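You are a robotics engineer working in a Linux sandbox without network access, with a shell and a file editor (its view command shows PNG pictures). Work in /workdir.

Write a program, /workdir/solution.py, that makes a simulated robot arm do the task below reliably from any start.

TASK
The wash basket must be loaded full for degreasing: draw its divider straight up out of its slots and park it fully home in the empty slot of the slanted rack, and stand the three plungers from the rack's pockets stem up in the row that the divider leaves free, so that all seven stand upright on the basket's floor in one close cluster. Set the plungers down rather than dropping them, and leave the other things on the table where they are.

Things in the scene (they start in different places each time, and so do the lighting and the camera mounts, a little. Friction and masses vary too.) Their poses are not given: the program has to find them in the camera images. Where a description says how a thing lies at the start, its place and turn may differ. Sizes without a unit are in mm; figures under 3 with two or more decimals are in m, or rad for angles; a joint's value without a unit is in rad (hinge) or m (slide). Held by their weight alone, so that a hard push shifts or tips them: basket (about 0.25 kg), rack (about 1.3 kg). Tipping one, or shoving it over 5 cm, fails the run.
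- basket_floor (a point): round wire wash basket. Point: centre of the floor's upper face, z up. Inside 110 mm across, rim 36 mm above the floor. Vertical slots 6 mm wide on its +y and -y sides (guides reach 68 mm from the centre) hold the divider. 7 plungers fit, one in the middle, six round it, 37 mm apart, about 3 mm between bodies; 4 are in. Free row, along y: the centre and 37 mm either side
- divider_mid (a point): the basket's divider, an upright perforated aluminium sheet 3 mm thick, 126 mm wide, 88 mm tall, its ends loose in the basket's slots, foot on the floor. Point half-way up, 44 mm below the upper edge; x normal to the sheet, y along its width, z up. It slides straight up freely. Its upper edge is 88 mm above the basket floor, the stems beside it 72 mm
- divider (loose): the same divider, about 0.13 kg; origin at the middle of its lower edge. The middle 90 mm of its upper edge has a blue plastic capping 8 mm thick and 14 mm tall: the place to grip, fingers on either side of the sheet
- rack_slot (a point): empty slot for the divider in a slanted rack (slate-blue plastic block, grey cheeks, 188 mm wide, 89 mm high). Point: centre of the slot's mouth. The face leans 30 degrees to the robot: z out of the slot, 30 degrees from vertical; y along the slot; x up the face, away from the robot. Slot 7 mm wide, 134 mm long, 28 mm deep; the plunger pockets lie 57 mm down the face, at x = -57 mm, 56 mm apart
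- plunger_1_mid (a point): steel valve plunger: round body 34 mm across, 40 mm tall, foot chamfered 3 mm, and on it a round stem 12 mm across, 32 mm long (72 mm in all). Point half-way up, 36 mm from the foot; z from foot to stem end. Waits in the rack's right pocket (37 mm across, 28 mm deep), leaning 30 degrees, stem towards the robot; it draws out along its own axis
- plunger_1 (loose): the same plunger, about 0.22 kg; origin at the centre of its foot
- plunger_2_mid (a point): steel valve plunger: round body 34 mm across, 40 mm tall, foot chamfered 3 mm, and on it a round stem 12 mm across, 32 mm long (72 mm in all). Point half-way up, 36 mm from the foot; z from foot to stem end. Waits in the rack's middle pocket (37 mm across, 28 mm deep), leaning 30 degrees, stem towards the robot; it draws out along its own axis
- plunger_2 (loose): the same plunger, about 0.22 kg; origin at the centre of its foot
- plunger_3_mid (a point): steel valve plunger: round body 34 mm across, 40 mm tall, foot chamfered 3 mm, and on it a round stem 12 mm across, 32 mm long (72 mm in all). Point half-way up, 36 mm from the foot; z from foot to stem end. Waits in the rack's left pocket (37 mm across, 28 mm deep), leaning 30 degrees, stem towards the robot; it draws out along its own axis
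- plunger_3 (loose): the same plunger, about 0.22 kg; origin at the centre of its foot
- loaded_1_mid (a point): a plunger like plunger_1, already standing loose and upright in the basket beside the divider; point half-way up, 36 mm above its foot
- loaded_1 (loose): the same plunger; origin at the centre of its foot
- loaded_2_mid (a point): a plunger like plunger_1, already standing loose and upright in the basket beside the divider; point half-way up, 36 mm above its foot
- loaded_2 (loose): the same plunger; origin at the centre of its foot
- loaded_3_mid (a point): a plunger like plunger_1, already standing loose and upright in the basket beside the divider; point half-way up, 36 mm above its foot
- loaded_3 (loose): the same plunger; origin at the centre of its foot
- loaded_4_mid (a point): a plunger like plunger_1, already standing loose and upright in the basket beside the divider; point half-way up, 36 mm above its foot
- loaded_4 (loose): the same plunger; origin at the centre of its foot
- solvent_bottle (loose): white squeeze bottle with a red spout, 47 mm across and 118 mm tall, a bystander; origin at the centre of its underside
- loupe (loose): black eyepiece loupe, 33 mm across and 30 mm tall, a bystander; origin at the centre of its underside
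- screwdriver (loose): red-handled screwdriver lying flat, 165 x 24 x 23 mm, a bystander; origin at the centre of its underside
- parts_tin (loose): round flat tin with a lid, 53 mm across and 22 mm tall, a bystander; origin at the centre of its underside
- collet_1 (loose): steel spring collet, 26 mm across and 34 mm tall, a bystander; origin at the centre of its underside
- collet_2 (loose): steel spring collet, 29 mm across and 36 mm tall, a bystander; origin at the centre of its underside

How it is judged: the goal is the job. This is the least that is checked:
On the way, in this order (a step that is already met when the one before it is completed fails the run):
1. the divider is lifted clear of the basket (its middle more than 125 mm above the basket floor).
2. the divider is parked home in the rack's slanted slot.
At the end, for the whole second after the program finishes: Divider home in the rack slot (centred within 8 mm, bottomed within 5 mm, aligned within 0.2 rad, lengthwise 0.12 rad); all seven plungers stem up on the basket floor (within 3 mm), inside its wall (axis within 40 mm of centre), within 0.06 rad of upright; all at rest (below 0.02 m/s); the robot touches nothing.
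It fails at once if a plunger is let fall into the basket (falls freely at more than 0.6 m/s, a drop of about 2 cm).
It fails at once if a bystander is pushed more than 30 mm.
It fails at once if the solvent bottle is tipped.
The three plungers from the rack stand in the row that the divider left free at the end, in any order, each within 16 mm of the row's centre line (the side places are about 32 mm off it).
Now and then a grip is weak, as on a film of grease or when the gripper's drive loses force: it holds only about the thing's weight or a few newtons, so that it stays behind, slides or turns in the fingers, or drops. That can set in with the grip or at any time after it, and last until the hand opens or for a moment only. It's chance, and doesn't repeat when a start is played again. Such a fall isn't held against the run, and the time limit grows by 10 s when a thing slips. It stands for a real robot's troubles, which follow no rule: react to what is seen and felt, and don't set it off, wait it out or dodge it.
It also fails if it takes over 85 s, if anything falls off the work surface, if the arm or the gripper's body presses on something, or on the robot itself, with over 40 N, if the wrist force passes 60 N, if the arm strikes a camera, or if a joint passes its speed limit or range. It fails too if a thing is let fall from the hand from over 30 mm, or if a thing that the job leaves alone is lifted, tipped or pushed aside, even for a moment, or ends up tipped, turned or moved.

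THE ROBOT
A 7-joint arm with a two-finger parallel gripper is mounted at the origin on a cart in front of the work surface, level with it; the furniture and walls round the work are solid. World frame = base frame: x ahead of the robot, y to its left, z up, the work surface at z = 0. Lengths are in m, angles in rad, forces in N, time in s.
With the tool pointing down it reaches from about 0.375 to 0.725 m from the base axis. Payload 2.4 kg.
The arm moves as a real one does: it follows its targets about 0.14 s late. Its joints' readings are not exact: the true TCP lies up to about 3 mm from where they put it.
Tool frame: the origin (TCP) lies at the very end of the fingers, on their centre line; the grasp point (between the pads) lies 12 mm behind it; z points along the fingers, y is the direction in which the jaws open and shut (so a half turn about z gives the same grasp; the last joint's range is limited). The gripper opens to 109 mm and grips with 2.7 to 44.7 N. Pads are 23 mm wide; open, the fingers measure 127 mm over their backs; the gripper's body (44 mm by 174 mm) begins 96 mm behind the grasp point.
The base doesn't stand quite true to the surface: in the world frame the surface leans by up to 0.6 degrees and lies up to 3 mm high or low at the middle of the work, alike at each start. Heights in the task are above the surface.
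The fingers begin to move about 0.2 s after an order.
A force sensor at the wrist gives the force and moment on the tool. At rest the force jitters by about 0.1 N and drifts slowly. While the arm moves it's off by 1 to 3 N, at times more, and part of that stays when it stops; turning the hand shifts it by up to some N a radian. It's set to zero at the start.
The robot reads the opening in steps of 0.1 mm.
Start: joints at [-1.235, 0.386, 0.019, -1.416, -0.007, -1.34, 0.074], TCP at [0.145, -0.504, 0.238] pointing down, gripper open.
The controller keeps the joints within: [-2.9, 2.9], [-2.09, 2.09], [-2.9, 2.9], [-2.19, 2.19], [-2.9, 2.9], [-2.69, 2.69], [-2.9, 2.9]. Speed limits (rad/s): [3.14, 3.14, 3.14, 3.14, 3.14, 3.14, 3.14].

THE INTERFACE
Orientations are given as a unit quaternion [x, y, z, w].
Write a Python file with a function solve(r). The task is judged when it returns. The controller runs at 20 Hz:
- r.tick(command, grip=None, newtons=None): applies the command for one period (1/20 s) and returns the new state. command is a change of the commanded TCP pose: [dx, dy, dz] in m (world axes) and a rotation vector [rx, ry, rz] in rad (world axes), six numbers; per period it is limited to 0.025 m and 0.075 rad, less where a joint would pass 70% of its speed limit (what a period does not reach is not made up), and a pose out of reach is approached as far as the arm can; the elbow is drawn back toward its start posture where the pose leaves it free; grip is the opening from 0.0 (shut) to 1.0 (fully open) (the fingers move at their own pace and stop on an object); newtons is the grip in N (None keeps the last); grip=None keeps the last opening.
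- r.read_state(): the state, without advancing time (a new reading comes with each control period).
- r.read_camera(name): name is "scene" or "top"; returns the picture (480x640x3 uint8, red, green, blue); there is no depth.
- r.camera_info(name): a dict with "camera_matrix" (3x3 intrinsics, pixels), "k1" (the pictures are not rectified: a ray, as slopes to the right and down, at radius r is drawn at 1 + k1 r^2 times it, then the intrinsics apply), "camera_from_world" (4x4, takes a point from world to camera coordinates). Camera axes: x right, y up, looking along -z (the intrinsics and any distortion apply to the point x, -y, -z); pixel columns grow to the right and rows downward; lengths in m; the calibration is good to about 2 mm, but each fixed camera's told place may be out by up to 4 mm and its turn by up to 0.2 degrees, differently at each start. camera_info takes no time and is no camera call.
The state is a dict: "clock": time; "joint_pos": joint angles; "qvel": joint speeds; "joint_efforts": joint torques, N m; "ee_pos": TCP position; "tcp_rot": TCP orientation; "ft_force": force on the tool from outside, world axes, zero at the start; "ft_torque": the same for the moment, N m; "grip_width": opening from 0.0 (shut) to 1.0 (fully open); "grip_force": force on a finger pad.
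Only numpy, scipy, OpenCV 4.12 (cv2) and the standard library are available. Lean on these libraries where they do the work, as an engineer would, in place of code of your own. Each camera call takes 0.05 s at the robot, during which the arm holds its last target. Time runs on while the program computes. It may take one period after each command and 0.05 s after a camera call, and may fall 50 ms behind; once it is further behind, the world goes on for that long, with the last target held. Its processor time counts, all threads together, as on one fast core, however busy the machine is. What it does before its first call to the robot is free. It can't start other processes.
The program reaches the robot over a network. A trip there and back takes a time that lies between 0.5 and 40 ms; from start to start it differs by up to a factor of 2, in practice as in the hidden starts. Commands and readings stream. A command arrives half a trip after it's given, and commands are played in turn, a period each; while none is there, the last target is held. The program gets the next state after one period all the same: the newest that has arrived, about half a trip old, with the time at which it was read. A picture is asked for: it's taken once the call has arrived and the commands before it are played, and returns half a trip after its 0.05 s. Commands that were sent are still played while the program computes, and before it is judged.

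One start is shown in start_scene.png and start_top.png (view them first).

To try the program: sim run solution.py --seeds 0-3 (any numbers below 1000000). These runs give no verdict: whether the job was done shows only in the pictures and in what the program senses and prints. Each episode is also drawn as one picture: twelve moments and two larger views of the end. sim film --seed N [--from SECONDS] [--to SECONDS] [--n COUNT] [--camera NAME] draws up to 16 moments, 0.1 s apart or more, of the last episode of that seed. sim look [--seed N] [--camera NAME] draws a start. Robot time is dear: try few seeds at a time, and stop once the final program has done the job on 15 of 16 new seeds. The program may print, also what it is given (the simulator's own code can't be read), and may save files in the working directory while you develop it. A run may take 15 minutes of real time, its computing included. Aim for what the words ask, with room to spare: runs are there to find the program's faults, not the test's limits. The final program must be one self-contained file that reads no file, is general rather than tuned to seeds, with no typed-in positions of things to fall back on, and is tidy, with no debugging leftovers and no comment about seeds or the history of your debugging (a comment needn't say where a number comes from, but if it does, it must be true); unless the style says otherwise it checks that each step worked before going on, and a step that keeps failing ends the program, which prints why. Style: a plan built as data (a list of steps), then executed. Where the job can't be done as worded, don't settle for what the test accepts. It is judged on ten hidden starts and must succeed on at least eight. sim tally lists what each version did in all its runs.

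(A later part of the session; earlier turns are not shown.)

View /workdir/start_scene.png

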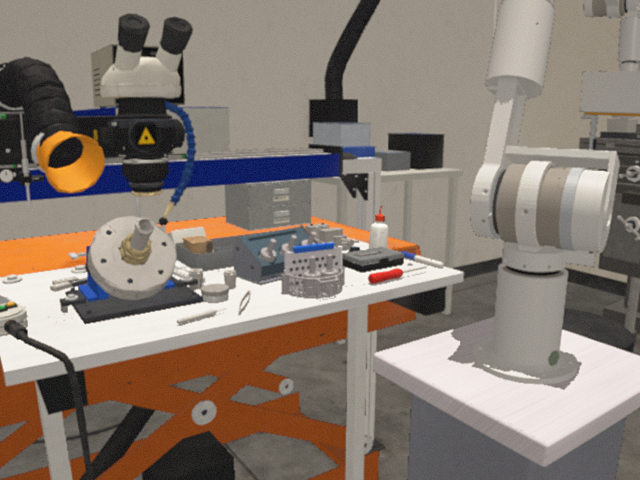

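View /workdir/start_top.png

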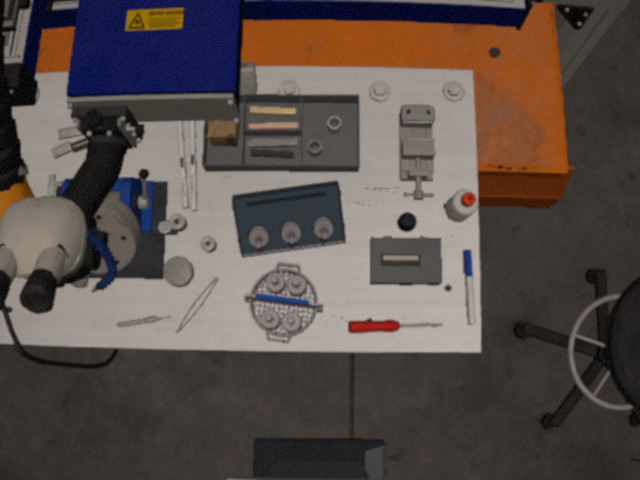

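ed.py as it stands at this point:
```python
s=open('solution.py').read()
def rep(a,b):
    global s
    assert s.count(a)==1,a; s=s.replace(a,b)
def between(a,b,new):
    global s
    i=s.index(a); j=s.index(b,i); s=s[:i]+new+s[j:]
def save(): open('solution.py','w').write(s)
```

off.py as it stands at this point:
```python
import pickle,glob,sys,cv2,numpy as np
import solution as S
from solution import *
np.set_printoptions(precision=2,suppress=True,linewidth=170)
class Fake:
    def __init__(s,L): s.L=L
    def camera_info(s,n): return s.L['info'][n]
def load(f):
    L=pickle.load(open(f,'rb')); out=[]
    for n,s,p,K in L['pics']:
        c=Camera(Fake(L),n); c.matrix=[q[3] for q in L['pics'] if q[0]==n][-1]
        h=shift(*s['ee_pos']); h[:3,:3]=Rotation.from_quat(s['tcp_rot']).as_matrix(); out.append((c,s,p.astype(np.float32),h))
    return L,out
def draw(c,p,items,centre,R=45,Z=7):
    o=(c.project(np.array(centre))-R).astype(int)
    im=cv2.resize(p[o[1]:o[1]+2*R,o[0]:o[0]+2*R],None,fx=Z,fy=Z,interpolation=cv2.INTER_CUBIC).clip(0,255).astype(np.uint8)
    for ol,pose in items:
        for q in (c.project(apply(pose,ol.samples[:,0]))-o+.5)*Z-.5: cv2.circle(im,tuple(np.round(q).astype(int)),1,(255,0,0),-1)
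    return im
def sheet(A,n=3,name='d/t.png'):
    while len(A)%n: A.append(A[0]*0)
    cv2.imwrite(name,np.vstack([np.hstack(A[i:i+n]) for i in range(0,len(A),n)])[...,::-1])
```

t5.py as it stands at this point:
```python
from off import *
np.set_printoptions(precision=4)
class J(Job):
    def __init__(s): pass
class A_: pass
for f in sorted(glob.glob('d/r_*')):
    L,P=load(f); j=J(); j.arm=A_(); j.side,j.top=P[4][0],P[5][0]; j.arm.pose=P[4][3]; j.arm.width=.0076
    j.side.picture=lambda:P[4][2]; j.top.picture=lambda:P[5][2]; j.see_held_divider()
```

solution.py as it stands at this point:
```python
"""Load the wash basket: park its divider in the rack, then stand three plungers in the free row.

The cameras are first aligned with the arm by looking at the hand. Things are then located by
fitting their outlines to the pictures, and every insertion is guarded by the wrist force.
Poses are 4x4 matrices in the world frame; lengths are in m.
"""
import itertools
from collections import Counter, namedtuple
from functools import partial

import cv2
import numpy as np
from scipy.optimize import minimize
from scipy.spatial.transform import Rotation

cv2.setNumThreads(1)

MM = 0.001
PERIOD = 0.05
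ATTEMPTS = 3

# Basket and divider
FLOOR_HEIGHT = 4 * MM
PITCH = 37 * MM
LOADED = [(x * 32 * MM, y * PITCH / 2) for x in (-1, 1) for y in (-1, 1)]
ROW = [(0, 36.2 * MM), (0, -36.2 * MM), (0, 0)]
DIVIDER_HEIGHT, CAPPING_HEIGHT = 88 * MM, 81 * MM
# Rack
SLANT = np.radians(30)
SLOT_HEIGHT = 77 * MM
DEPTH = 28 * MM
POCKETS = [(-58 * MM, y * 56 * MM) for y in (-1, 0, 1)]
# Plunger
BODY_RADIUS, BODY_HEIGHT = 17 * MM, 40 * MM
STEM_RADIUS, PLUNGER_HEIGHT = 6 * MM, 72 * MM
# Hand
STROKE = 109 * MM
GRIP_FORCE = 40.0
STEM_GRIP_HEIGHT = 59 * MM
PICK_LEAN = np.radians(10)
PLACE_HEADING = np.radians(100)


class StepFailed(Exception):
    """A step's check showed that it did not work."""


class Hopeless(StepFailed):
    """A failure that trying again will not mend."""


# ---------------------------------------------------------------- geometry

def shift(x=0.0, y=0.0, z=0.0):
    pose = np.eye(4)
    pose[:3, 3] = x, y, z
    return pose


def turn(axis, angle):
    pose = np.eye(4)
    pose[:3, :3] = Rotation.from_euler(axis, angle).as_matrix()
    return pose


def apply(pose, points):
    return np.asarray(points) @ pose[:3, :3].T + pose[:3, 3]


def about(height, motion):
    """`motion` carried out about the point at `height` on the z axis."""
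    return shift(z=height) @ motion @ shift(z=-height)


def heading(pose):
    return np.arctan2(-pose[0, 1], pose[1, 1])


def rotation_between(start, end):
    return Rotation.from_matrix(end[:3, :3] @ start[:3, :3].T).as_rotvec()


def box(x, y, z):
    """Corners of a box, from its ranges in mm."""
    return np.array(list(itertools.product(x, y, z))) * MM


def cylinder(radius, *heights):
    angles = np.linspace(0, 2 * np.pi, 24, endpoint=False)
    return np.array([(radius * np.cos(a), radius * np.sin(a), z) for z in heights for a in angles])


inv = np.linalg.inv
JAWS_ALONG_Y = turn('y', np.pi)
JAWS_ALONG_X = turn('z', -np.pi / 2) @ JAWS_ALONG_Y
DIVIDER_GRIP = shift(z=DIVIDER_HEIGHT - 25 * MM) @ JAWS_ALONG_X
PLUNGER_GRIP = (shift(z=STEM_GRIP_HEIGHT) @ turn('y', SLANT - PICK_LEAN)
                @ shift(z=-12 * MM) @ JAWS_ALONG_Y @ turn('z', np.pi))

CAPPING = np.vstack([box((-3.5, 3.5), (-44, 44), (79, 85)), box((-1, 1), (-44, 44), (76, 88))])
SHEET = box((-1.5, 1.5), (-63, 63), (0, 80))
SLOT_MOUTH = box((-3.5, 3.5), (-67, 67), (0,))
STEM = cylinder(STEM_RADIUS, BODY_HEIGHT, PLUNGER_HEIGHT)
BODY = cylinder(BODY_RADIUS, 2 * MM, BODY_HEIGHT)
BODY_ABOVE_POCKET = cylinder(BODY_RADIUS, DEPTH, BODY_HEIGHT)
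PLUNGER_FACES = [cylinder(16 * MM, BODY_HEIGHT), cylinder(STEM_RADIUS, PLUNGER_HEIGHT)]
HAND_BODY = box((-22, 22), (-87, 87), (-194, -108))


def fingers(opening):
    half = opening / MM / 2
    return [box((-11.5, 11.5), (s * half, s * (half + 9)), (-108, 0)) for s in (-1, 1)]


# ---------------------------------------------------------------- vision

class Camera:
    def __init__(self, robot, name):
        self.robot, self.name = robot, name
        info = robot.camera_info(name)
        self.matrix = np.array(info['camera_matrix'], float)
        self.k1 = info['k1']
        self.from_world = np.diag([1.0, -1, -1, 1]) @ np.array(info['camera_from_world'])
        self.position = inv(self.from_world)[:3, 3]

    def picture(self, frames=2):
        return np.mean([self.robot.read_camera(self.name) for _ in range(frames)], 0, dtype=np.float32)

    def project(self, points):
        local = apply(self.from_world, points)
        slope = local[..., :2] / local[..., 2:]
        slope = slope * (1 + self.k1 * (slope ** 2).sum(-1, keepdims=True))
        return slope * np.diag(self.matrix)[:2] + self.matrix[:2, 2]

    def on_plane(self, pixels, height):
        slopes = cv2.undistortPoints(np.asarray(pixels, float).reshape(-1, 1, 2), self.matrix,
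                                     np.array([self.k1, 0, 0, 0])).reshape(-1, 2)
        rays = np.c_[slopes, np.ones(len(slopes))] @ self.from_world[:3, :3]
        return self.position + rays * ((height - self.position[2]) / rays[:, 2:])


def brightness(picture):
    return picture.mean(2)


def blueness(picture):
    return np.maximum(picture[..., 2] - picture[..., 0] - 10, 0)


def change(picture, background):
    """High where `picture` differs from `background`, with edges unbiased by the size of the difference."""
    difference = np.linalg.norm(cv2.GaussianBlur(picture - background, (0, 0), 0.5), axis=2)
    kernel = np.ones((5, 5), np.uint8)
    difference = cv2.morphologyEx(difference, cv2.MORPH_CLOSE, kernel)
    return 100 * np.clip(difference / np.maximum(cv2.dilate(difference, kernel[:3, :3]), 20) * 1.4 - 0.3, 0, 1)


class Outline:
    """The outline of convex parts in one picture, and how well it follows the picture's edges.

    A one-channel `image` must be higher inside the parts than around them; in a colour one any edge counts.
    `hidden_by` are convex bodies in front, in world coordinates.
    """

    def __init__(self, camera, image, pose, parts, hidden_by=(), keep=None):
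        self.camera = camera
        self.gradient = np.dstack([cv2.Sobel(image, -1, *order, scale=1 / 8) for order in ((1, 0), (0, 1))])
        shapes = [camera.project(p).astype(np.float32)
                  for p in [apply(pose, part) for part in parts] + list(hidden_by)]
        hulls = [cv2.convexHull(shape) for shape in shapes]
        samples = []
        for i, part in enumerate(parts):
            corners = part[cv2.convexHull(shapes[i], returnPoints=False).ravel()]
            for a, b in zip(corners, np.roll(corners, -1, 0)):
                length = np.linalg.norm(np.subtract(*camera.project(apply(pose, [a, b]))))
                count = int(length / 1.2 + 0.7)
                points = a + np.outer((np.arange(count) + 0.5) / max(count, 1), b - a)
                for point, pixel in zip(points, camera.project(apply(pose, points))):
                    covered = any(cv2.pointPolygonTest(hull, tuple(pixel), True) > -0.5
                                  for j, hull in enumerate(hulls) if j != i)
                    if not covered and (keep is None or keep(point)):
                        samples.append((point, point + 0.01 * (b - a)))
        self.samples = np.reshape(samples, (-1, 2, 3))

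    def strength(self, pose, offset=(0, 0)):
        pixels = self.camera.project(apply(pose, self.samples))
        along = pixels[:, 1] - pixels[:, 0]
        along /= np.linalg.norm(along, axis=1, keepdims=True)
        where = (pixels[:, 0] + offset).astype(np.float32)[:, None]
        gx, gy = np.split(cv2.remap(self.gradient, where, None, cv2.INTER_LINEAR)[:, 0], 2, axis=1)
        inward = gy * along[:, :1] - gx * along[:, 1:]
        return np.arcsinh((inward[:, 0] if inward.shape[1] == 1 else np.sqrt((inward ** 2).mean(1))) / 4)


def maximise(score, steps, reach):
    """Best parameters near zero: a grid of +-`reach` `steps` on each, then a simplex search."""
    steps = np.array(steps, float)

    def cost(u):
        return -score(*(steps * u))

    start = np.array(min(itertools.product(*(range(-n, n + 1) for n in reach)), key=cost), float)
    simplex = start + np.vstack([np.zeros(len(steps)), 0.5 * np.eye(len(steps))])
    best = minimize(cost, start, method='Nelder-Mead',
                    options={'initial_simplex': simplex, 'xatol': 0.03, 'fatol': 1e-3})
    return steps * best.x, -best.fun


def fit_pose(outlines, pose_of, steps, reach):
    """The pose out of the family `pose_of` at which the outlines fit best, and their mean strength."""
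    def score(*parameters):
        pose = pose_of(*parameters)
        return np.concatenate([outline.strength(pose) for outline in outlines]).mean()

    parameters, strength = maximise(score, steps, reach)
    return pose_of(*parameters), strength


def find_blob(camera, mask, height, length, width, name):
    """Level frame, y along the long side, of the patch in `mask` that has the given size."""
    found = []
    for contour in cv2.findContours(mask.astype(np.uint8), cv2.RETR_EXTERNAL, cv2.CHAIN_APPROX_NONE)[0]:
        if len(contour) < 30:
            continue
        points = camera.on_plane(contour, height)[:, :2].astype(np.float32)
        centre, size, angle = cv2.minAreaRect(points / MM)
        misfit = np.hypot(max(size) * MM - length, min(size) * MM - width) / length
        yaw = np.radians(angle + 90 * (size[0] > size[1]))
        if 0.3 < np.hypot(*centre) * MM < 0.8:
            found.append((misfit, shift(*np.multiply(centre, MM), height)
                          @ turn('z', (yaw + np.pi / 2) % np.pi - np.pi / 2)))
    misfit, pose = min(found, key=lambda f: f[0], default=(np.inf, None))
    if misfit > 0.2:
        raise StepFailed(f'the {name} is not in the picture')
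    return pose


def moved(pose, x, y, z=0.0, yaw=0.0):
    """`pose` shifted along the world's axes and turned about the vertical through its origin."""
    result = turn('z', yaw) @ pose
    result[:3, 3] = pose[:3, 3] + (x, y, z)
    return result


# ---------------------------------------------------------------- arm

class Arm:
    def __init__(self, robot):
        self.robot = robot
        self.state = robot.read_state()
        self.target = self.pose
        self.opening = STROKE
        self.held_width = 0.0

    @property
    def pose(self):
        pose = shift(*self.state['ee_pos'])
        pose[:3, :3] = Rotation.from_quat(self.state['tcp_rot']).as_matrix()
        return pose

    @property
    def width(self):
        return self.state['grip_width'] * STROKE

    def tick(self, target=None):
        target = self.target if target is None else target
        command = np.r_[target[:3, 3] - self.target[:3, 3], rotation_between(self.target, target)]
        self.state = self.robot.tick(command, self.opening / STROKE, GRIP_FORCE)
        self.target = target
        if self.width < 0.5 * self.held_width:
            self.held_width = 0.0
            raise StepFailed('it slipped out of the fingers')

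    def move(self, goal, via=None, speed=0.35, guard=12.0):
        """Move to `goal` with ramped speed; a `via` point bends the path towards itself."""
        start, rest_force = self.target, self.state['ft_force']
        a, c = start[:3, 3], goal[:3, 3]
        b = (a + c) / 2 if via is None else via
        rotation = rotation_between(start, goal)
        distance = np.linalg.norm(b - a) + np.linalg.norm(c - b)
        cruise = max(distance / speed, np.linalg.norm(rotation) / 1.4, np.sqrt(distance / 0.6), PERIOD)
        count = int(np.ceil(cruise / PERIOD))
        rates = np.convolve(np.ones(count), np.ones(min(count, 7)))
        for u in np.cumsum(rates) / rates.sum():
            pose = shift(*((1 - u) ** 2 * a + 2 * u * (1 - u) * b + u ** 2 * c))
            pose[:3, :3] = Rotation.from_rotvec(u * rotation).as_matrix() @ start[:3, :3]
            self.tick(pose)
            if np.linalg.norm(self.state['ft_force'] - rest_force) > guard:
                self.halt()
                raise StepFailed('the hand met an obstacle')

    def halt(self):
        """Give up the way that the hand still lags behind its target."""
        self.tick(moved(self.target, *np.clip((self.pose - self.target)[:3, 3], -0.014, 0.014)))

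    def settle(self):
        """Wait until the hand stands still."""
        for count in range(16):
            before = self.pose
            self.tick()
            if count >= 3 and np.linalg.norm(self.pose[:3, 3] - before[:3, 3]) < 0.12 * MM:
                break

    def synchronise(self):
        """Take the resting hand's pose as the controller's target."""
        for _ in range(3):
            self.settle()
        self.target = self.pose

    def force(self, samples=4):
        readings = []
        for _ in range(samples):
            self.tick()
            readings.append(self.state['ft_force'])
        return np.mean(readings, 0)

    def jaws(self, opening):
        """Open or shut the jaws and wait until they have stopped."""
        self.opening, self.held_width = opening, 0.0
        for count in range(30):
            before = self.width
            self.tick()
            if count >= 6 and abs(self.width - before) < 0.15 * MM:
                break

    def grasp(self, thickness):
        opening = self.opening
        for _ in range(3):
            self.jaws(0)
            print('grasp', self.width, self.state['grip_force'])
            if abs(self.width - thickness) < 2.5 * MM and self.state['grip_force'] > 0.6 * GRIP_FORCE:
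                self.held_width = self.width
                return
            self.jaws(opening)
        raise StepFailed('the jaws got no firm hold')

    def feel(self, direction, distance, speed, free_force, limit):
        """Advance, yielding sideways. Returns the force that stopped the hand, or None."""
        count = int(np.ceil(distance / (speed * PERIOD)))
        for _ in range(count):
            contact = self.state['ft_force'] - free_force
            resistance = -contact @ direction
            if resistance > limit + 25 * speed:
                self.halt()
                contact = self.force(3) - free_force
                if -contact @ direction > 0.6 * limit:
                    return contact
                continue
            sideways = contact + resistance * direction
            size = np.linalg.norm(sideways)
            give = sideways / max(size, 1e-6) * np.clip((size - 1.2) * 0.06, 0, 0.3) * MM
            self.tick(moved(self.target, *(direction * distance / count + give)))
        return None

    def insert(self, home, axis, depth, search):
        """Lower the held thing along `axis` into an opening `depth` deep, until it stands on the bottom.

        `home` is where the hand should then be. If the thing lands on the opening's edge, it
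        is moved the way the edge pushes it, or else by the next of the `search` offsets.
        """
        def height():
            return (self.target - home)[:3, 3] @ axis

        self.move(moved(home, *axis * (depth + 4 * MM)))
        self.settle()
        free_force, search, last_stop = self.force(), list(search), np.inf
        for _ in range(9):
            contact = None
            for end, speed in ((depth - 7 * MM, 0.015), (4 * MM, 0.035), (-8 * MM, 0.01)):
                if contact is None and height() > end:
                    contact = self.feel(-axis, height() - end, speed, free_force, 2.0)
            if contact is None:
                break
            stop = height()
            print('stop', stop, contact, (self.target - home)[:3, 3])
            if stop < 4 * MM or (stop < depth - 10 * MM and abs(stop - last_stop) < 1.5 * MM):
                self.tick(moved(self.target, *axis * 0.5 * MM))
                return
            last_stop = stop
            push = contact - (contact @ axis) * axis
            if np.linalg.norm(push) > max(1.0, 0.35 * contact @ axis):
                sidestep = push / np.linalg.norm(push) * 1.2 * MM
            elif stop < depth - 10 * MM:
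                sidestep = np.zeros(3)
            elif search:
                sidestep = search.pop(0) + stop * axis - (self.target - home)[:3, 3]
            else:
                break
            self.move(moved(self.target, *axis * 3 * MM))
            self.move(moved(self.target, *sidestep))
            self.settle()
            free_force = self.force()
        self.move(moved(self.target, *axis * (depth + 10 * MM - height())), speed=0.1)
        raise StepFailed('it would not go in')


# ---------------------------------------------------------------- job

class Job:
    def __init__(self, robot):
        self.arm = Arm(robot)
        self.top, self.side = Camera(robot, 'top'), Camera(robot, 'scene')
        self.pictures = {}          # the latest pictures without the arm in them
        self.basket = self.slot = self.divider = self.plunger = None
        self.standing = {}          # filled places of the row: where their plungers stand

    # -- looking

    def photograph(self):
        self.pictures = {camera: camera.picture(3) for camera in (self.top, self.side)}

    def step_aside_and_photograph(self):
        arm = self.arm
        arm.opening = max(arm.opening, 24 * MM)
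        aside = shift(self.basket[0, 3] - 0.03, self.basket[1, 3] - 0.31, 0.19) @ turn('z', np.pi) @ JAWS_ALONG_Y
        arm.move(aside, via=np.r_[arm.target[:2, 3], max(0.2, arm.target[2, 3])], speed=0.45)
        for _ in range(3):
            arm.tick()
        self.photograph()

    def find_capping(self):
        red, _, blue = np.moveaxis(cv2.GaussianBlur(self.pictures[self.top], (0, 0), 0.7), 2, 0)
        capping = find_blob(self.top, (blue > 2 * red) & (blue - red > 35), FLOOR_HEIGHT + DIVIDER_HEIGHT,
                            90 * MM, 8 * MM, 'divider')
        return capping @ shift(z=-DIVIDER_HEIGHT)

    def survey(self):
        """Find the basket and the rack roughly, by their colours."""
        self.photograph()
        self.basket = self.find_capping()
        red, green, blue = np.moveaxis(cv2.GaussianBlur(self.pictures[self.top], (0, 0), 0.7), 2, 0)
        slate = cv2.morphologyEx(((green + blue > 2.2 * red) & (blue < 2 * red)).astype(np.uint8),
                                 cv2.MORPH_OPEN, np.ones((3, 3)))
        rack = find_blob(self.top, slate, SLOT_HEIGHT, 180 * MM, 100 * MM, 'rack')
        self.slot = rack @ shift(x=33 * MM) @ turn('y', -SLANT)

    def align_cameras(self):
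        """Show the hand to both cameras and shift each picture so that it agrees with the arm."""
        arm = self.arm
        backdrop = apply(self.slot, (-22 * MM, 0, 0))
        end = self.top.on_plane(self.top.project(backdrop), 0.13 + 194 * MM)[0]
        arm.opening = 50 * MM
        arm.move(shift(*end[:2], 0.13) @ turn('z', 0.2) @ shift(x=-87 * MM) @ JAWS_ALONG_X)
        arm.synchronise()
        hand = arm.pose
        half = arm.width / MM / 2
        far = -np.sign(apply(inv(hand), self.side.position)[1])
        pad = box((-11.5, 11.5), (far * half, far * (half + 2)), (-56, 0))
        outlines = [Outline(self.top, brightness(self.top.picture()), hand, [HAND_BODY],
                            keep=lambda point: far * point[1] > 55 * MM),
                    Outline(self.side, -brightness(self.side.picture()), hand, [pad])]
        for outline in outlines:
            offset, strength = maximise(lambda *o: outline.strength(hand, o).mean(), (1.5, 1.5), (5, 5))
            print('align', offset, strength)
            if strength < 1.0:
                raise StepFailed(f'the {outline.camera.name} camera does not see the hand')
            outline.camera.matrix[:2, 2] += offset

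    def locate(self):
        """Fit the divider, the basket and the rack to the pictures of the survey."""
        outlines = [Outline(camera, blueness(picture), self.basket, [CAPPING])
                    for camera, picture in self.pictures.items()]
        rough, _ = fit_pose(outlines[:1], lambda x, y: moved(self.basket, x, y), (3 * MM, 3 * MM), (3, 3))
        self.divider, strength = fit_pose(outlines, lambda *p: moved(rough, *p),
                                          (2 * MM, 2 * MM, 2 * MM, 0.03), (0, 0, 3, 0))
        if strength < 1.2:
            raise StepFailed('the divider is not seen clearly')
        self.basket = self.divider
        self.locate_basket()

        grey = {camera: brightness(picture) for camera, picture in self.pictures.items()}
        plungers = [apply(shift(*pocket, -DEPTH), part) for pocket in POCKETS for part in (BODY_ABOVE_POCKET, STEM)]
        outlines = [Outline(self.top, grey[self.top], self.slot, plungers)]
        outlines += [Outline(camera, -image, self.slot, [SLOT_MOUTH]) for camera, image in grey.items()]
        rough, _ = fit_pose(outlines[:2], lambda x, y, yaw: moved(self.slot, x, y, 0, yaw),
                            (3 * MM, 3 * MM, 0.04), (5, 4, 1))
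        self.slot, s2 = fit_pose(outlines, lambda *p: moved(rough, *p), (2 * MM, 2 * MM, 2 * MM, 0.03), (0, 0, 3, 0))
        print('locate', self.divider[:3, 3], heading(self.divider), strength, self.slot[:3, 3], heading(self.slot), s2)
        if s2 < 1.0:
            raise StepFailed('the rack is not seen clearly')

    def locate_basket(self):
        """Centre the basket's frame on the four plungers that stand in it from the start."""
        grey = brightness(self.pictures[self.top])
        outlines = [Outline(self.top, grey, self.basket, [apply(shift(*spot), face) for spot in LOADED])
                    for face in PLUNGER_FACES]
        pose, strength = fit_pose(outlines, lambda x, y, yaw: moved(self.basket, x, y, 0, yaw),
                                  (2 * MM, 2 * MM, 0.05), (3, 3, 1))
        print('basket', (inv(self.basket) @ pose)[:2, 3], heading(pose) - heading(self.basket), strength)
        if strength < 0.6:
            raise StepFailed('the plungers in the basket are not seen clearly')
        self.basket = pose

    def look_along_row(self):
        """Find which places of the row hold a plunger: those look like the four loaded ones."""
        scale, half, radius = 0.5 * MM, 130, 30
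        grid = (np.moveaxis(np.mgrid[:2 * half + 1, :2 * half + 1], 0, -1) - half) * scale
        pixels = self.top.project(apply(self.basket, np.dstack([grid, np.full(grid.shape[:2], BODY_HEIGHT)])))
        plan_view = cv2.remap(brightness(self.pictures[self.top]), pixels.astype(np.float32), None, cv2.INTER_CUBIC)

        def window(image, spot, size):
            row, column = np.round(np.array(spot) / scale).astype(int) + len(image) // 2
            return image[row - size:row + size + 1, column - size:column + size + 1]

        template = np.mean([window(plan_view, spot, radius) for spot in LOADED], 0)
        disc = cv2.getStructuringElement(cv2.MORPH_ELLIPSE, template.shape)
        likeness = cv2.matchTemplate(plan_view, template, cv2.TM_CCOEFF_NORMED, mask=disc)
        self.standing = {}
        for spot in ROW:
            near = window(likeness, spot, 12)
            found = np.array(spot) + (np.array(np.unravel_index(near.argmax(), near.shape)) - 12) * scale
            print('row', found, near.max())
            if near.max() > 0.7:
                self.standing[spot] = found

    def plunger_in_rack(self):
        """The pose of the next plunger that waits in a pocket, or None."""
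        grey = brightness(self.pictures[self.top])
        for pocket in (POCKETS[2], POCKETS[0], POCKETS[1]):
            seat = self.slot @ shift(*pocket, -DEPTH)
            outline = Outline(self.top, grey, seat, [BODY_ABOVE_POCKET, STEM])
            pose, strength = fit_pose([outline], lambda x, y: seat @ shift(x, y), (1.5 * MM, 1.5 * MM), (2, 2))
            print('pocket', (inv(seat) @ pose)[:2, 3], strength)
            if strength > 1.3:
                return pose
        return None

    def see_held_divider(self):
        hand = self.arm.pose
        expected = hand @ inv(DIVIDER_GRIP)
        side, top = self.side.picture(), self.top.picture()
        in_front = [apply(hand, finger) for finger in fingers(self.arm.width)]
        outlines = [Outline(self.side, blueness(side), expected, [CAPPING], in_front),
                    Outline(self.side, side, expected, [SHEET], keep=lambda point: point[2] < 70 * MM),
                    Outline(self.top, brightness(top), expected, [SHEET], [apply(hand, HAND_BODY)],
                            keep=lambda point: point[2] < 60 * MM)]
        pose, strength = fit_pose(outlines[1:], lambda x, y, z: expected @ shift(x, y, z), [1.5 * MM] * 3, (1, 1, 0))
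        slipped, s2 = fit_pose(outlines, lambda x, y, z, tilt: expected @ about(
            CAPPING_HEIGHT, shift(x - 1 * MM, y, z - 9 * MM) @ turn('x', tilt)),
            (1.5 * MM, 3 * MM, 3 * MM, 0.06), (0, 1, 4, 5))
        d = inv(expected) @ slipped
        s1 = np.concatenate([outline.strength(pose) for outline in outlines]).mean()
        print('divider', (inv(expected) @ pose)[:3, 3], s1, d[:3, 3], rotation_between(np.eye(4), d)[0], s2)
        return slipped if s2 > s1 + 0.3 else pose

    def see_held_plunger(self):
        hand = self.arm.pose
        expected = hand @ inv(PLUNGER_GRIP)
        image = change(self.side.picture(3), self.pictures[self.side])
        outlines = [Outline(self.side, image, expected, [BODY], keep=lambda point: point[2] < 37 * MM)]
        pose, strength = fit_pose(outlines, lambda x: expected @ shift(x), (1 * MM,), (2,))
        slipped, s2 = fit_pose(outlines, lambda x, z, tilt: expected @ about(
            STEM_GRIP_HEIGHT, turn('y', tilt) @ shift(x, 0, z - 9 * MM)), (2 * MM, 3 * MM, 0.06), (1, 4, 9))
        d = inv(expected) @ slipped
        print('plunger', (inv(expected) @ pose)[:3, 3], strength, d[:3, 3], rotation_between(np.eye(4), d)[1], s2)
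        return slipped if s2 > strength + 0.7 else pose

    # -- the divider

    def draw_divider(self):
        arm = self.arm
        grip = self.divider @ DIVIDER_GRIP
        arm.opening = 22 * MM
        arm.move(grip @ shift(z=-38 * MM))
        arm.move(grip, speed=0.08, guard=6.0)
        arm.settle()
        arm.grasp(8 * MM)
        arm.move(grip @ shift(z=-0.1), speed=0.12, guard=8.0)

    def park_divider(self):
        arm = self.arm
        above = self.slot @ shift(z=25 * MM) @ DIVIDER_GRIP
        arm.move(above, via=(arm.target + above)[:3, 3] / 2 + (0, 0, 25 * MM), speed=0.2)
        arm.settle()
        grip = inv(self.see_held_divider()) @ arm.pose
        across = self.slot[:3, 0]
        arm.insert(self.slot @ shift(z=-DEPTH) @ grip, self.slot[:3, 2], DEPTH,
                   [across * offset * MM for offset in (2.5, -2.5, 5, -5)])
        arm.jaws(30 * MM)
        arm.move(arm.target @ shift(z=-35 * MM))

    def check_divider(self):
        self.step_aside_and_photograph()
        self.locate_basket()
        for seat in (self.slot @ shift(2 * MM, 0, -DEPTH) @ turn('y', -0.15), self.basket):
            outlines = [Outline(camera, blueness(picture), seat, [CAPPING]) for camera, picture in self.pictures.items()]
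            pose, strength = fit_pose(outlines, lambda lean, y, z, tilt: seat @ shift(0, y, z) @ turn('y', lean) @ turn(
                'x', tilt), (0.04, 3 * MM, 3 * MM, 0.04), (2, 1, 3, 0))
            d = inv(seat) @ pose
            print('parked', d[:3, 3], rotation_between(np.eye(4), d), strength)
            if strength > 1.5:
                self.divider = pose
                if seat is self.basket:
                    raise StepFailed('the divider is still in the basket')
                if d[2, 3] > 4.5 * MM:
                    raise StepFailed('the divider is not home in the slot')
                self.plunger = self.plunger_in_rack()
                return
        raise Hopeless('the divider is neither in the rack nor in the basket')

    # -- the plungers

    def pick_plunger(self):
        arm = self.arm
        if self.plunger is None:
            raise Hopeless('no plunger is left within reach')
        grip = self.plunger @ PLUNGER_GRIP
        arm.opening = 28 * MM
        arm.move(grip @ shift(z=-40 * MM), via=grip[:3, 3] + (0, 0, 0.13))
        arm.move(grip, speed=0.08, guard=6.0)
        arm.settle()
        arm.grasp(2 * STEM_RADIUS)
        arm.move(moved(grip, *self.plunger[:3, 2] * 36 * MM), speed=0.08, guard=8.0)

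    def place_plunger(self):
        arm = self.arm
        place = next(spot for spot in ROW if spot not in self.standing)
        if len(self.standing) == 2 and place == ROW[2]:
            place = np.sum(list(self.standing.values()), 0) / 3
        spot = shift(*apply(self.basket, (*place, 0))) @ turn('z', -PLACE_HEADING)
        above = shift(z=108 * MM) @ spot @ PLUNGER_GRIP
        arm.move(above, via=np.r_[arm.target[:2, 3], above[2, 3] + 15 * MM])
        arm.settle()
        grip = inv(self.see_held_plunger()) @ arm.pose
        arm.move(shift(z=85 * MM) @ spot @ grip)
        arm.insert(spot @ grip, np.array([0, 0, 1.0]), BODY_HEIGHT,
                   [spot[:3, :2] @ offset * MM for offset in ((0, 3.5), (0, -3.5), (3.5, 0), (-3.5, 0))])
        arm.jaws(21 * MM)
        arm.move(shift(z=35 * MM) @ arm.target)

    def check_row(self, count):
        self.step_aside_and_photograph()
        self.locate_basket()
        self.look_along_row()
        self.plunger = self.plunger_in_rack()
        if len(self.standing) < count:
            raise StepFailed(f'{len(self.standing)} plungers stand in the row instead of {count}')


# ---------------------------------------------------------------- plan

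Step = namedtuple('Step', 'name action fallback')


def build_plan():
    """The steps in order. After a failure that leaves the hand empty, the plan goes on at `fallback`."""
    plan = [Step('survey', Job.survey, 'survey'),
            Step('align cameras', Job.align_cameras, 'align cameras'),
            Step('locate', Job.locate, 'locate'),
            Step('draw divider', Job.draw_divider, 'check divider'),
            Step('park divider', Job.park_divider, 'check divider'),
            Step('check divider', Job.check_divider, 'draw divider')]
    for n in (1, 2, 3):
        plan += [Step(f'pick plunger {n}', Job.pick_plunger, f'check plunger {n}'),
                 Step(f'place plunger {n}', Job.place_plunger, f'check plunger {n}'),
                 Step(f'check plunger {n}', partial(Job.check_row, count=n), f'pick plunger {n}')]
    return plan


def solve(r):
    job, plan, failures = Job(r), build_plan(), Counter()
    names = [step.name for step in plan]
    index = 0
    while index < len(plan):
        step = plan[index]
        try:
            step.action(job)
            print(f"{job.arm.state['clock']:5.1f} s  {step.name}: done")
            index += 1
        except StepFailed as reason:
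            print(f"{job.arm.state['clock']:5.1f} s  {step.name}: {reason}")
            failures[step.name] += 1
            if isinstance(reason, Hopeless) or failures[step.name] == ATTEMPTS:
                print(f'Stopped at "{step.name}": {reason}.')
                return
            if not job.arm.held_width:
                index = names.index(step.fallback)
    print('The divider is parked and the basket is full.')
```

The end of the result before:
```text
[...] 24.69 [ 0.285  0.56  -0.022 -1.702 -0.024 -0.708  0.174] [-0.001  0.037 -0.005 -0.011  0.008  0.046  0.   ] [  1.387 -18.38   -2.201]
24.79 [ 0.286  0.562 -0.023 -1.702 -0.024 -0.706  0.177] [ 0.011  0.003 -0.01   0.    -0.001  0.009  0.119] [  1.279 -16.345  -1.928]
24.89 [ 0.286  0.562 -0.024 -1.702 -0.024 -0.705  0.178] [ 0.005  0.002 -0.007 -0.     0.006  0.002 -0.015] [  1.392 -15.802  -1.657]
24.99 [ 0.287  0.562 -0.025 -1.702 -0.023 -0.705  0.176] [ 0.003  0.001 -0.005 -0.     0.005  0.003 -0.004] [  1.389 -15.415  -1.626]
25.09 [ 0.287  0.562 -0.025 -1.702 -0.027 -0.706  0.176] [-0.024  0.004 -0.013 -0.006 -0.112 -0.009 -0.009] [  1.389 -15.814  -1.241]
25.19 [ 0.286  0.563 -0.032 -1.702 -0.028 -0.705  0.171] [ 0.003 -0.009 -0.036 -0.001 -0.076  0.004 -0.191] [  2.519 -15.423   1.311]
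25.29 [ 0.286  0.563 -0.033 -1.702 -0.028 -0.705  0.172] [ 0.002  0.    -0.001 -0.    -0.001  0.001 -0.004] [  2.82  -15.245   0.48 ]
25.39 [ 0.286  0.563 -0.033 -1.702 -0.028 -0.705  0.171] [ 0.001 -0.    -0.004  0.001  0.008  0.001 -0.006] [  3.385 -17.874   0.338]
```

```bash
cd /workdir; python3 - <<'E'
from ed import *
import ed
between("    def move(self, goal","    def synchronise",'''    def move(self, goal, via=None, speed=0.35, guard=12.0, watch_grip=0.0):
        """Move to `goal` with ramped speed; a `via` point bends the path towards itself.

        A force over `guard` ends the move, as does a weakening grip within the first `watch_grip` m.
        """
        start, rest_force = self.target, self.state['ft_force']
        a, c = start[:3, 3], goal[:3, 3]
        b = (a + c) / 2 if via is None else via
        knots = np.linspace(0, 1, 41)[:, None]
        curve = (1 - knots) ** 2 * a + 2 * knots * (1 - knots) * b + knots ** 2 * c
        way = np.r_[0, np.cumsum(np.linalg.norm(np.diff(curve, axis=0), axis=1))]
        rotation = rotation_between(start, goal)
        cruise = max(way[-1] / speed, np.linalg.norm(rotation) / TURN_RATE, np.sqrt(way[-1] / 0.6), PERIOD)
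        count = int(np.ceil(cruise / PERIOD))
        rates = np.convolve(np.ones(count), np.ones(min(count, 7)))
        for u in np.cumsum(rates) / rates.sum():
            pose = shift(*(np.interp(u * way[-1], way, values) for values in curve.T))
            pose[:3, :3] = Rotation.from_rotvec(u * rotation).as_matrix() @ start[:3, :3]
            self.tick(pose)
            force = self.state['ft_force']
            if np.linalg.norm(force - rest_force) > guard and np.linalg.norm(force) > np.linalg.norm(rest_force):
                self.halt()
                self.tick(moved(self.target, *force / np.linalg.norm(force) * 2 * MM))
                raise StepFailed('the hand met an obstacle')
            if u * way[-1] < watch_grip and not self.firm:
                self.halt()
                raise StepFailed('the grip weakened')

    def halt(self):
        """Give up the way that the hand still lags behind its target."""
        self.tick(moved(self.target, *np.clip((self.pose - self.target)[:3, 3], -0.014, 0.014)))

    def stand_still(self):
        for count in range(16):
            before = self.pose
            self.tick()
            if count >= 3 and np.linalg.norm(self.pose[:3, 3] - before[:3, 3]) < 0.12 * MM:
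                break

    def settle(self):
        """Wait until the hand stands still, and make up any way that the controller has left out."""
        self.stand_still()
        goal = self.target
        if np.linalg.norm((self.pose - goal)[:3, 3]) > 3 * MM:
            print('resync', (self.pose - goal)[:3, 3])
            self.synchronise()
            self.move(goal)
            self.stand_still()

''')
rep("        for _ in range(3):\n            self.settle()","        for _ in range(3):\n            self.stand_still()")
rep('''    def tick(self, target''','''    @property
    def firm(self):
        return self.state['grip_force'] > 0.9 * GRIP_FORCE

    def tick(self, target''')
between("    def grasp(self","    def feel(self",'''    def draw_out(self, thickness, axis, distance, speed, guided):
        """Grip a thing and draw it along `axis` out of its seat, which guides it for the first `guided` m.

        If the grip gives way on that stretch, the thing is put back and gripped anew.
        """
        seat, opening, empty_force = self.target, self.opening, self.state['ft_force']
        for _ in range(ATTEMPTS):
            self.jaws(0)
            print('grasp', self.width, self.state['grip_force'], self.state['ft_force'] - empty_force)
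            if abs(self.width - thickness) > 2.5 * MM:
                self.jaws(opening)
                raise StepFailed('the jaws closed on nothing' if self.width < thickness else 'the jaws are blocked')
            self.held_width = self.width
            try:
                self.move(moved(seat, *axis * distance), speed=speed, guard=9.0, watch_grip=guided)
                return
            except StepFailed as reason:
                if not self.held_width:
                    raise
                print(f'Putting it back for a new grip: {reason}.')
            self.held_width = 0.0
            self.feel(-axis, (self.target - seat)[:3, 3] @ axis, 0.05, empty_force, 2.0)
            self.jaws(opening)
            self.move(seat, speed=0.08, guard=6.0)
            self.settle()
        raise StepFailed('the jaws got no firm hold')

''')
rep("        count = int(np.ceil(distance / (speed * PERIOD)))\n","        count = max(1, int(np.ceil(distance / (speed * PERIOD))))\n")
rep("GRIP_FORCE = 40.0\n","GRIP_FORCE = 42.0\nTURN_RATE = 1.3\n")
rep("DIVIDER_HEIGHT - 25 * MM","DIVIDER_HEIGHT - 38 * MM")
rep(", speed=0.45)",", speed=0.42)")
between("        arm.move(grip @ shift(z=-38 * MM))","    def park_divider",'''        arm.move(grip @ shift(z=-50 * MM), via=np.r_[grip[:2, 3], max(arm.target[2, 3], grip[2, 3] + 50 * MM)])
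        arm.settle()
        arm.move(grip, speed=0.08, guard=6.0)
        arm.settle()
        arm.draw_out(8 * MM, self.divider[:3, 2], 105 * MM, 0.12, guided=105 * MM)

''')
rep("arm.move(arm.target @ shift(z=-35 * MM))","arm.move(arm.target @ shift(z=-48 * MM))")
rep("(0, 0, 25 * MM), speed=0.2","(0, 0, 35 * MM), speed=0.25")
between("        arm.move(grip, speed=0.08, guard=6.0)\n        arm.settle()\n        arm.grasp(2","    def place_plunger",'''        arm.settle()
        arm.move(grip, speed=0.08, guard=6.0)
        arm.settle()
        arm.draw_out(2 * STEM_RADIUS, self.plunger[:3, 2], 36 * MM, 0.08, guided=26 * MM)

''')
between("        above = shift(z=108","        arm.insert(spot",'''        above = shift(z=108 * MM) @ spot
        if np.linalg.norm((arm.target - above)[:2, 3]) > 30 * MM:
            arm.move(above @ turn('z', 0.75 * PLACE_HEADING) @ PLUNGER_GRIP,
                     via=np.r_[arm.target[:2, 3], above[2, 3] + 65 * MM])
        arm.move(above @ PLUNGER_GRIP)
        arm.settle()
        foot = self.see_held_plunger()
        grip = inv(foot) @ arm.pose
        if np.linalg.norm((foot - above)[:2, 3]) > 5 * MM:
            arm.move(shift(z=90 * MM) @ spot @ grip)
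''')
between("        pose, strength = fit_pose(outlines[1:], lambda x, y, z","        slipped, s2 = fit_pose(outlines, lambda x, y, z, tilt",'''        pose, s1 = fit_pose(outlines, lambda x, y: expected @ shift(x, y), [1.5 * MM] * 2, (1, 1))
''')
rep("        s1 = np.concatenate([outline.strength(pose) for outline in outlines]).mean()\n","")
rep("shift(x - 1 * MM, y, z - 9 * MM) @ turn('x', tilt)),\n            (1.5 * MM, 3 * MM, 3 * MM, 0.06), (0, 1, 4, 5))","shift(x, y, z - 15 * MM) @ turn('x', tilt)),\n            (1.5 * MM, 3 * MM, 3 * MM, 0.06), (0, 1, 6, 5))")
rep("pose, strength = fit_pose(outlines, lambda x: expected @ shift(x), (1 * MM,), (2,))","pose, _ = fit_pose(outlines, lambda x: expected @ shift(x, 0, 1.5 * MM), (1 * MM,), (2,))\n        _, strength = fit_pose(outlines, lambda z: pose @ shift(z=2.5 * MM * np.tanh(z)), (0.5,), (2,))")
rep("s2 > strength + 0.7","s2 > strength + 0.5")
save()
E
cat > t5.py <<'E'
from off import *
import solution as S
np.set_printoptions(precision=4)
class J(Job):
    def __init__(s): pass
class A_: pass
if len(sys.argv)>1: S.DIVIDER_GRIP=shift(z=.063)@JAWS_ALONG_X
for f in sorted(glob.glob('d/r_*')):
    print(f)
    L,P=load(f); j=J(); j.arm=A_(); j.side,j.top=P[4][0],P[5][0]; j.arm.pose=P[4][3]; j.arm.width=.0076
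    j.side.picture=lambda *a:P[4][2]; j.top.picture=lambda:P[5][2]; j.see_held_divider()
    for i,(c,s,p,h) in enumerate(P):
      if c.name=='scene' and .009<s['grip_width']*.109<.013:
        j.pictures={j.side:[q[2] for q in P[:i] if q[0].name=='scene'][-1]}; j.arm.pose=h; j.side.picture=lambda *a:p; j.see_held_plunger()
E
python3 t5.py old; grep -E "^seed|row" o1.txt | awk '/^seed/{print} /row \[/{if ($NF>0.5) print}'
```

```text
d/r_215180008.pkl
divider [-0.0008 -0.0007  0.    ] 1.872684622067092 [-0.0003  0.0001 -0.0015] 0.026950800173564177 1.9829618114803294
d/r_215233569.pkl
divider [-0.0003 -0.0008  0.    ] 2.1717007049488526 [-0.0005 -0.0003  0.0003] 0.013305772528003175 2.1853933203580955
plunger [0.0006 0.     0.0015] 2.4861323864922626 [0.0019 0.     0.0033] -0.06149644709182808 2.5164474546942506
plunger [0.0005 0.     0.0015] 2.718051753469645 [-0.0004  0.      0.0034] 0.050251665981510873 2.7376338353143144
plunger [0.0013 0.     0.0015] 2.5918796859589643 [0.0023 0.     0.0014] -0.05636664264472134 2.6323705803143604
d/r_215233892.pkl
divider [-0.0002  0.0002 -0.    ] 1.0422487708477586 [-0.0003  0.0013 -0.008 ] 0.02803686404090286 1.7101594350366018
plunger [0.0018 0.     0.0015] 2.728389222426692 [0.0017 0.     0.0019] 0.006024266850108551 2.729272342903762
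plunger [0.0009 0.     0.0015] 2.7682134739822333 [0.0014 0.     0.0003] -0.04823815739448371 2.7339558039296987
plunger [0.0012 0.     0.0015] 2.7685806329707816 [ 0.0027  0.     -0.    ] -0.06231532007250788 2.8232518637385033
d/r_215240239.pkl
divider [-0.0008 -0.0011 -0.    ] 2.0457363908841883 [-0.0005  0.0001 -0.0009] 0.02980195253762219 2.1021874929805784
plunger [0.0018 0.     0.0015] 2.450157086842262 [0.0005 0.     0.0024] 0.07009435004909208 2.5057747707543534
plunger [0.002  0.     0.0015] 2.8804193378550664 [0.0021 0.     0.0011] -0.0028379318070382085 2.882545115126285
plunger [0.0005 0.     0.0015] 2.600115561478446 [0.0008 0.     0.0008] -0.01832517049146067 2.603174778986815
d/r_215302846.pkl
divider [-0.001  -0.0004 -0.    ] 2.1172325354842876 [ 0.0008 -0.0005 -0.0022] 0.015393132475044887 2.1532259527504602
d/r_215311246.pkl
divider [-0.0003 -0.0011 -0.    ] 1.5383571907798004 [-0.0001 -0.0008 -0.0007] 0.015897500327188122 1.5600687500617167
plunger [-0.0011 -0.      0.0015] 2.2852176632389183 [-0.0003  0.      0.0004] -0.027047109356883495 2.3122005061632938
plunger [-0.0007  0.      0.0015] 2.2434181785278966 [-0.0025  0.     -0.0009] 0.0835284264024213 2.32019309094156
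plunger [-0.001  -0.      0.0015] 2.4606306669380054 [-0.0019 -0.      0.0008] 0.06195307085002588 2.446441046883841
seed 3: ran (29.59 s, 0.47 s of it while the program computed)
seed 4: ran (60.55 s, 0.7 s of it while the program computed)
    row [-0.003   0.0377] 0.9778995
    row [-0.003   0.0377] 0.97885454
    row [-0.001  -0.0347] 0.9496013
    row [-0.003   0.0377] 0.97827786
    row [-0.001  -0.0347] 0.94704103
    row [-0.0025  0.    ] 0.98679596
seed 5: ran (58.68 s, 0.63 s of it while the program computed)
    row [0.     0.0377] 0.95074576
    row [0.     0.0377] 0.9491086
    row [-0.0005 -0.0352] 0.9544046
    row [0.0005 0.0377] 0.94930845
    row [-0.0005 -0.0352] 0.9549018
    row [-0.0005  0.002 ] 0.9707789
seed 6: ran (59.25 s, 0.79 s of it while the program computed)
    row [-0.0015  0.0362] 0.9762414
    row [-0.0015  0.0362] 0.9748088
    row [-0.0005 -0.0367] 0.97546494
    row [-0.0015  0.0362] 0.9739972
    row [-0.0005 -0.0367] 0.9740827
    row [-0.001   0.0005] 0.98147273
seed 7: ran (59.58 s, 0.82 s of it while the program computed)
    row [-0.0015  0.0357] 0.9713608
    row [-0.0015  0.0362] 0.9682456
    row [-0.0005 -0.0362] 0.96397907
    row [-0.0015  0.0357] 0.9673449
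    row [-0.0005 -0.0367] 0.9632304
    row [-0.001  0.   ] 0.9820105
seed 8: ran (25.05 s, 0.38 s of it while the program computed)
seed 3 drawn, picture: /workdir/pics/film_18_3.png
seed 4 drawn, picture: /workdir/pics/film_18_4.png
seed 5 drawn, picture: /workdir/pics/film_18_5.png
seed 6 drawn, picture: /workdir/pics/film_18_6.png
seed 7 drawn, picture: /workdir/pics/film_18_7.png
seed 8 drawn, picture: /workdir/pics/film_18_8.png
```

```bash
cd /workdir; python3 - <<'E'
from ed import *
rep('''def find_blob(''','''def simplest_fit(outlines, families):
    """Fit ever freer families of poses; a freer one is believed only if it fits clearly better."""
    pose, strength = fit_pose(outlines, *families[0])
    for family in families[1:]:
        other, other_strength = fit_pose(outlines, *family)
        print('  gain', other_strength - strength)
        if other_strength > strength + 0.2:
            pose, strength = other, other_strength
    return pose


def find_blob(''')
between("        pose, s1 = fit_pose(outlines, lambda x, y: expected","    def see_held_plunger",'''
        def slipped(x, y, slide=0.0, tilt=0.0):
            return expected @ about(CAPPING_HEIGHT, turn('x', tilt) @ shift(x, y, -abs(slide)))

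        steps = (1.5 * MM, 2 * MM, 3 * MM, 0.06)
        pose = simplest_fit(outlines, [(slipped, steps[:2], (1, 1)), (slipped, steps[:3], (0, 1, 12)),
                                       (slipped, steps, (0, 0, 12, 6))])
        d = inv(expected) @ pose
        print('divider', d[:3, 3], rotation_between(np.eye(4), d)[0])
        return pose

''')
between("        pose, _ = fit_pose(outlines, lambda x: expected @ shift(x, 0","    # -- the divider",'''
        def slipped(x, slide=0.0, tilt=0.0):
            return expected @ about(STEM_GRIP_HEIGHT, turn('y', tilt) @ shift(x, 0, 1.5 * MM - abs(slide)))

        steps = (1.5 * MM, 3 * MM, 0.06)
        pose = simplest_fit(outlines, [(slipped, steps[:1], (2,)), (slipped, steps[:2], (2, 8)),
                                       (slipped, steps, (0, 8, 10))])
        d = inv(expected) @ pose
        print('plunger', d[:3, 3], rotation_between(np.eye(4), d)[1])
        return pose

''')
save()
E
python3 t5.py old | tr '\n' ' ' | sed 's/\(divider\|plunger\)[^g]*/&\n/g'
```

```text
d/r_215180008.pkl   gain 0.045342421313045556   gain 0.11062845079078154 divider [-0.0009 -0.0005  0.    ] 7.90570377698706e-18 d/r_215233569.pkl   
gain 0.00018947875252939284   gain 0.013382150194521714 divider [-0.0004 -0.0008  0.    ] 1.698293963982733e-18   
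gain -0.0069573074368931564   gain 0.007012230909547057 plunger [0.0007 0.     0.0015] -5.097692193624195e-22   
gain -0.0013274737110950952   gain 0.039934062218105915 plunger [ 0.0007 -0.      0.0015] -6.808888294094642e-21   
gain 0.025483612530320165   gain 0.06333939486210305 plunger [0.0012 0.     0.0015] -1.6197934881030916e-20 d/r_215233892.pkl   
gain 0.6293870982524903   gain 0.03858989867613727 divider [-0.0004 -0.0001 -0.0077] 5.47536094105203e-23   
gain 0.00043470418835056535   gain 0.000793095220833262 plunger [0.0018 0.     0.0015] 9.371069285981151e-21   
gain 0.023437571770148935   gain 0.03325507206008149 plunger [0.0009 0.     0.0015] -6.932517243503948e-21   
gain 0.11068213223855938   gain 0.16167550014407794 plunger [0.0012 0.     0.0015] 1.3190600698905805e-20 d/r_215240239.pkl   
gain 0.005620571119650197   gain 0.05680800786491069 divider [-0.0008 -0.0012  0.    ] -3.0877980012278312e-18   
gain 0.00013671790146130292   gain 0.03927768202978976 plunger [0.0018 0.     0.0015] 8.380200628548474e-22   
gain 0.02010643184938843   gain 0.005237527156393362 plunger [0.002  0.     0.0015] -1.3893466916005775e-20   
gain 0.019471628920085138   gain 0.02046497744125597 plunger [0.0006 0.     0.0015] -1.3023056085687061e-20 d/r_215302846.pkl   
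gain 0.02502462182931353   gain 0.035861908819460275 divider [-0.001  -0.0005 -0.    ] -3.21838657460416e-18 d/r_215311246.pkl   
gain 0.024438719351484783   gain 0.02308712616484576 divider [-0.0004 -0.001  -0.    ] 1.9227307845792627e-19   
gain 0.09927446778383864   gain 0.12606238455230656 plunger [-0.0011  0.      0.0015] 1.8676140485384888e-20   
gain 0.2436044029569917   gain 0.13061394281348315 plunger [-0.0027 -0.     -0.0001] 3.374391261968721e-21   
gain 0.04506873202096129   gain 0.056194694398106204 plunger [-0.001  -0.      0.0015] -2.5903295560634692e-20
```

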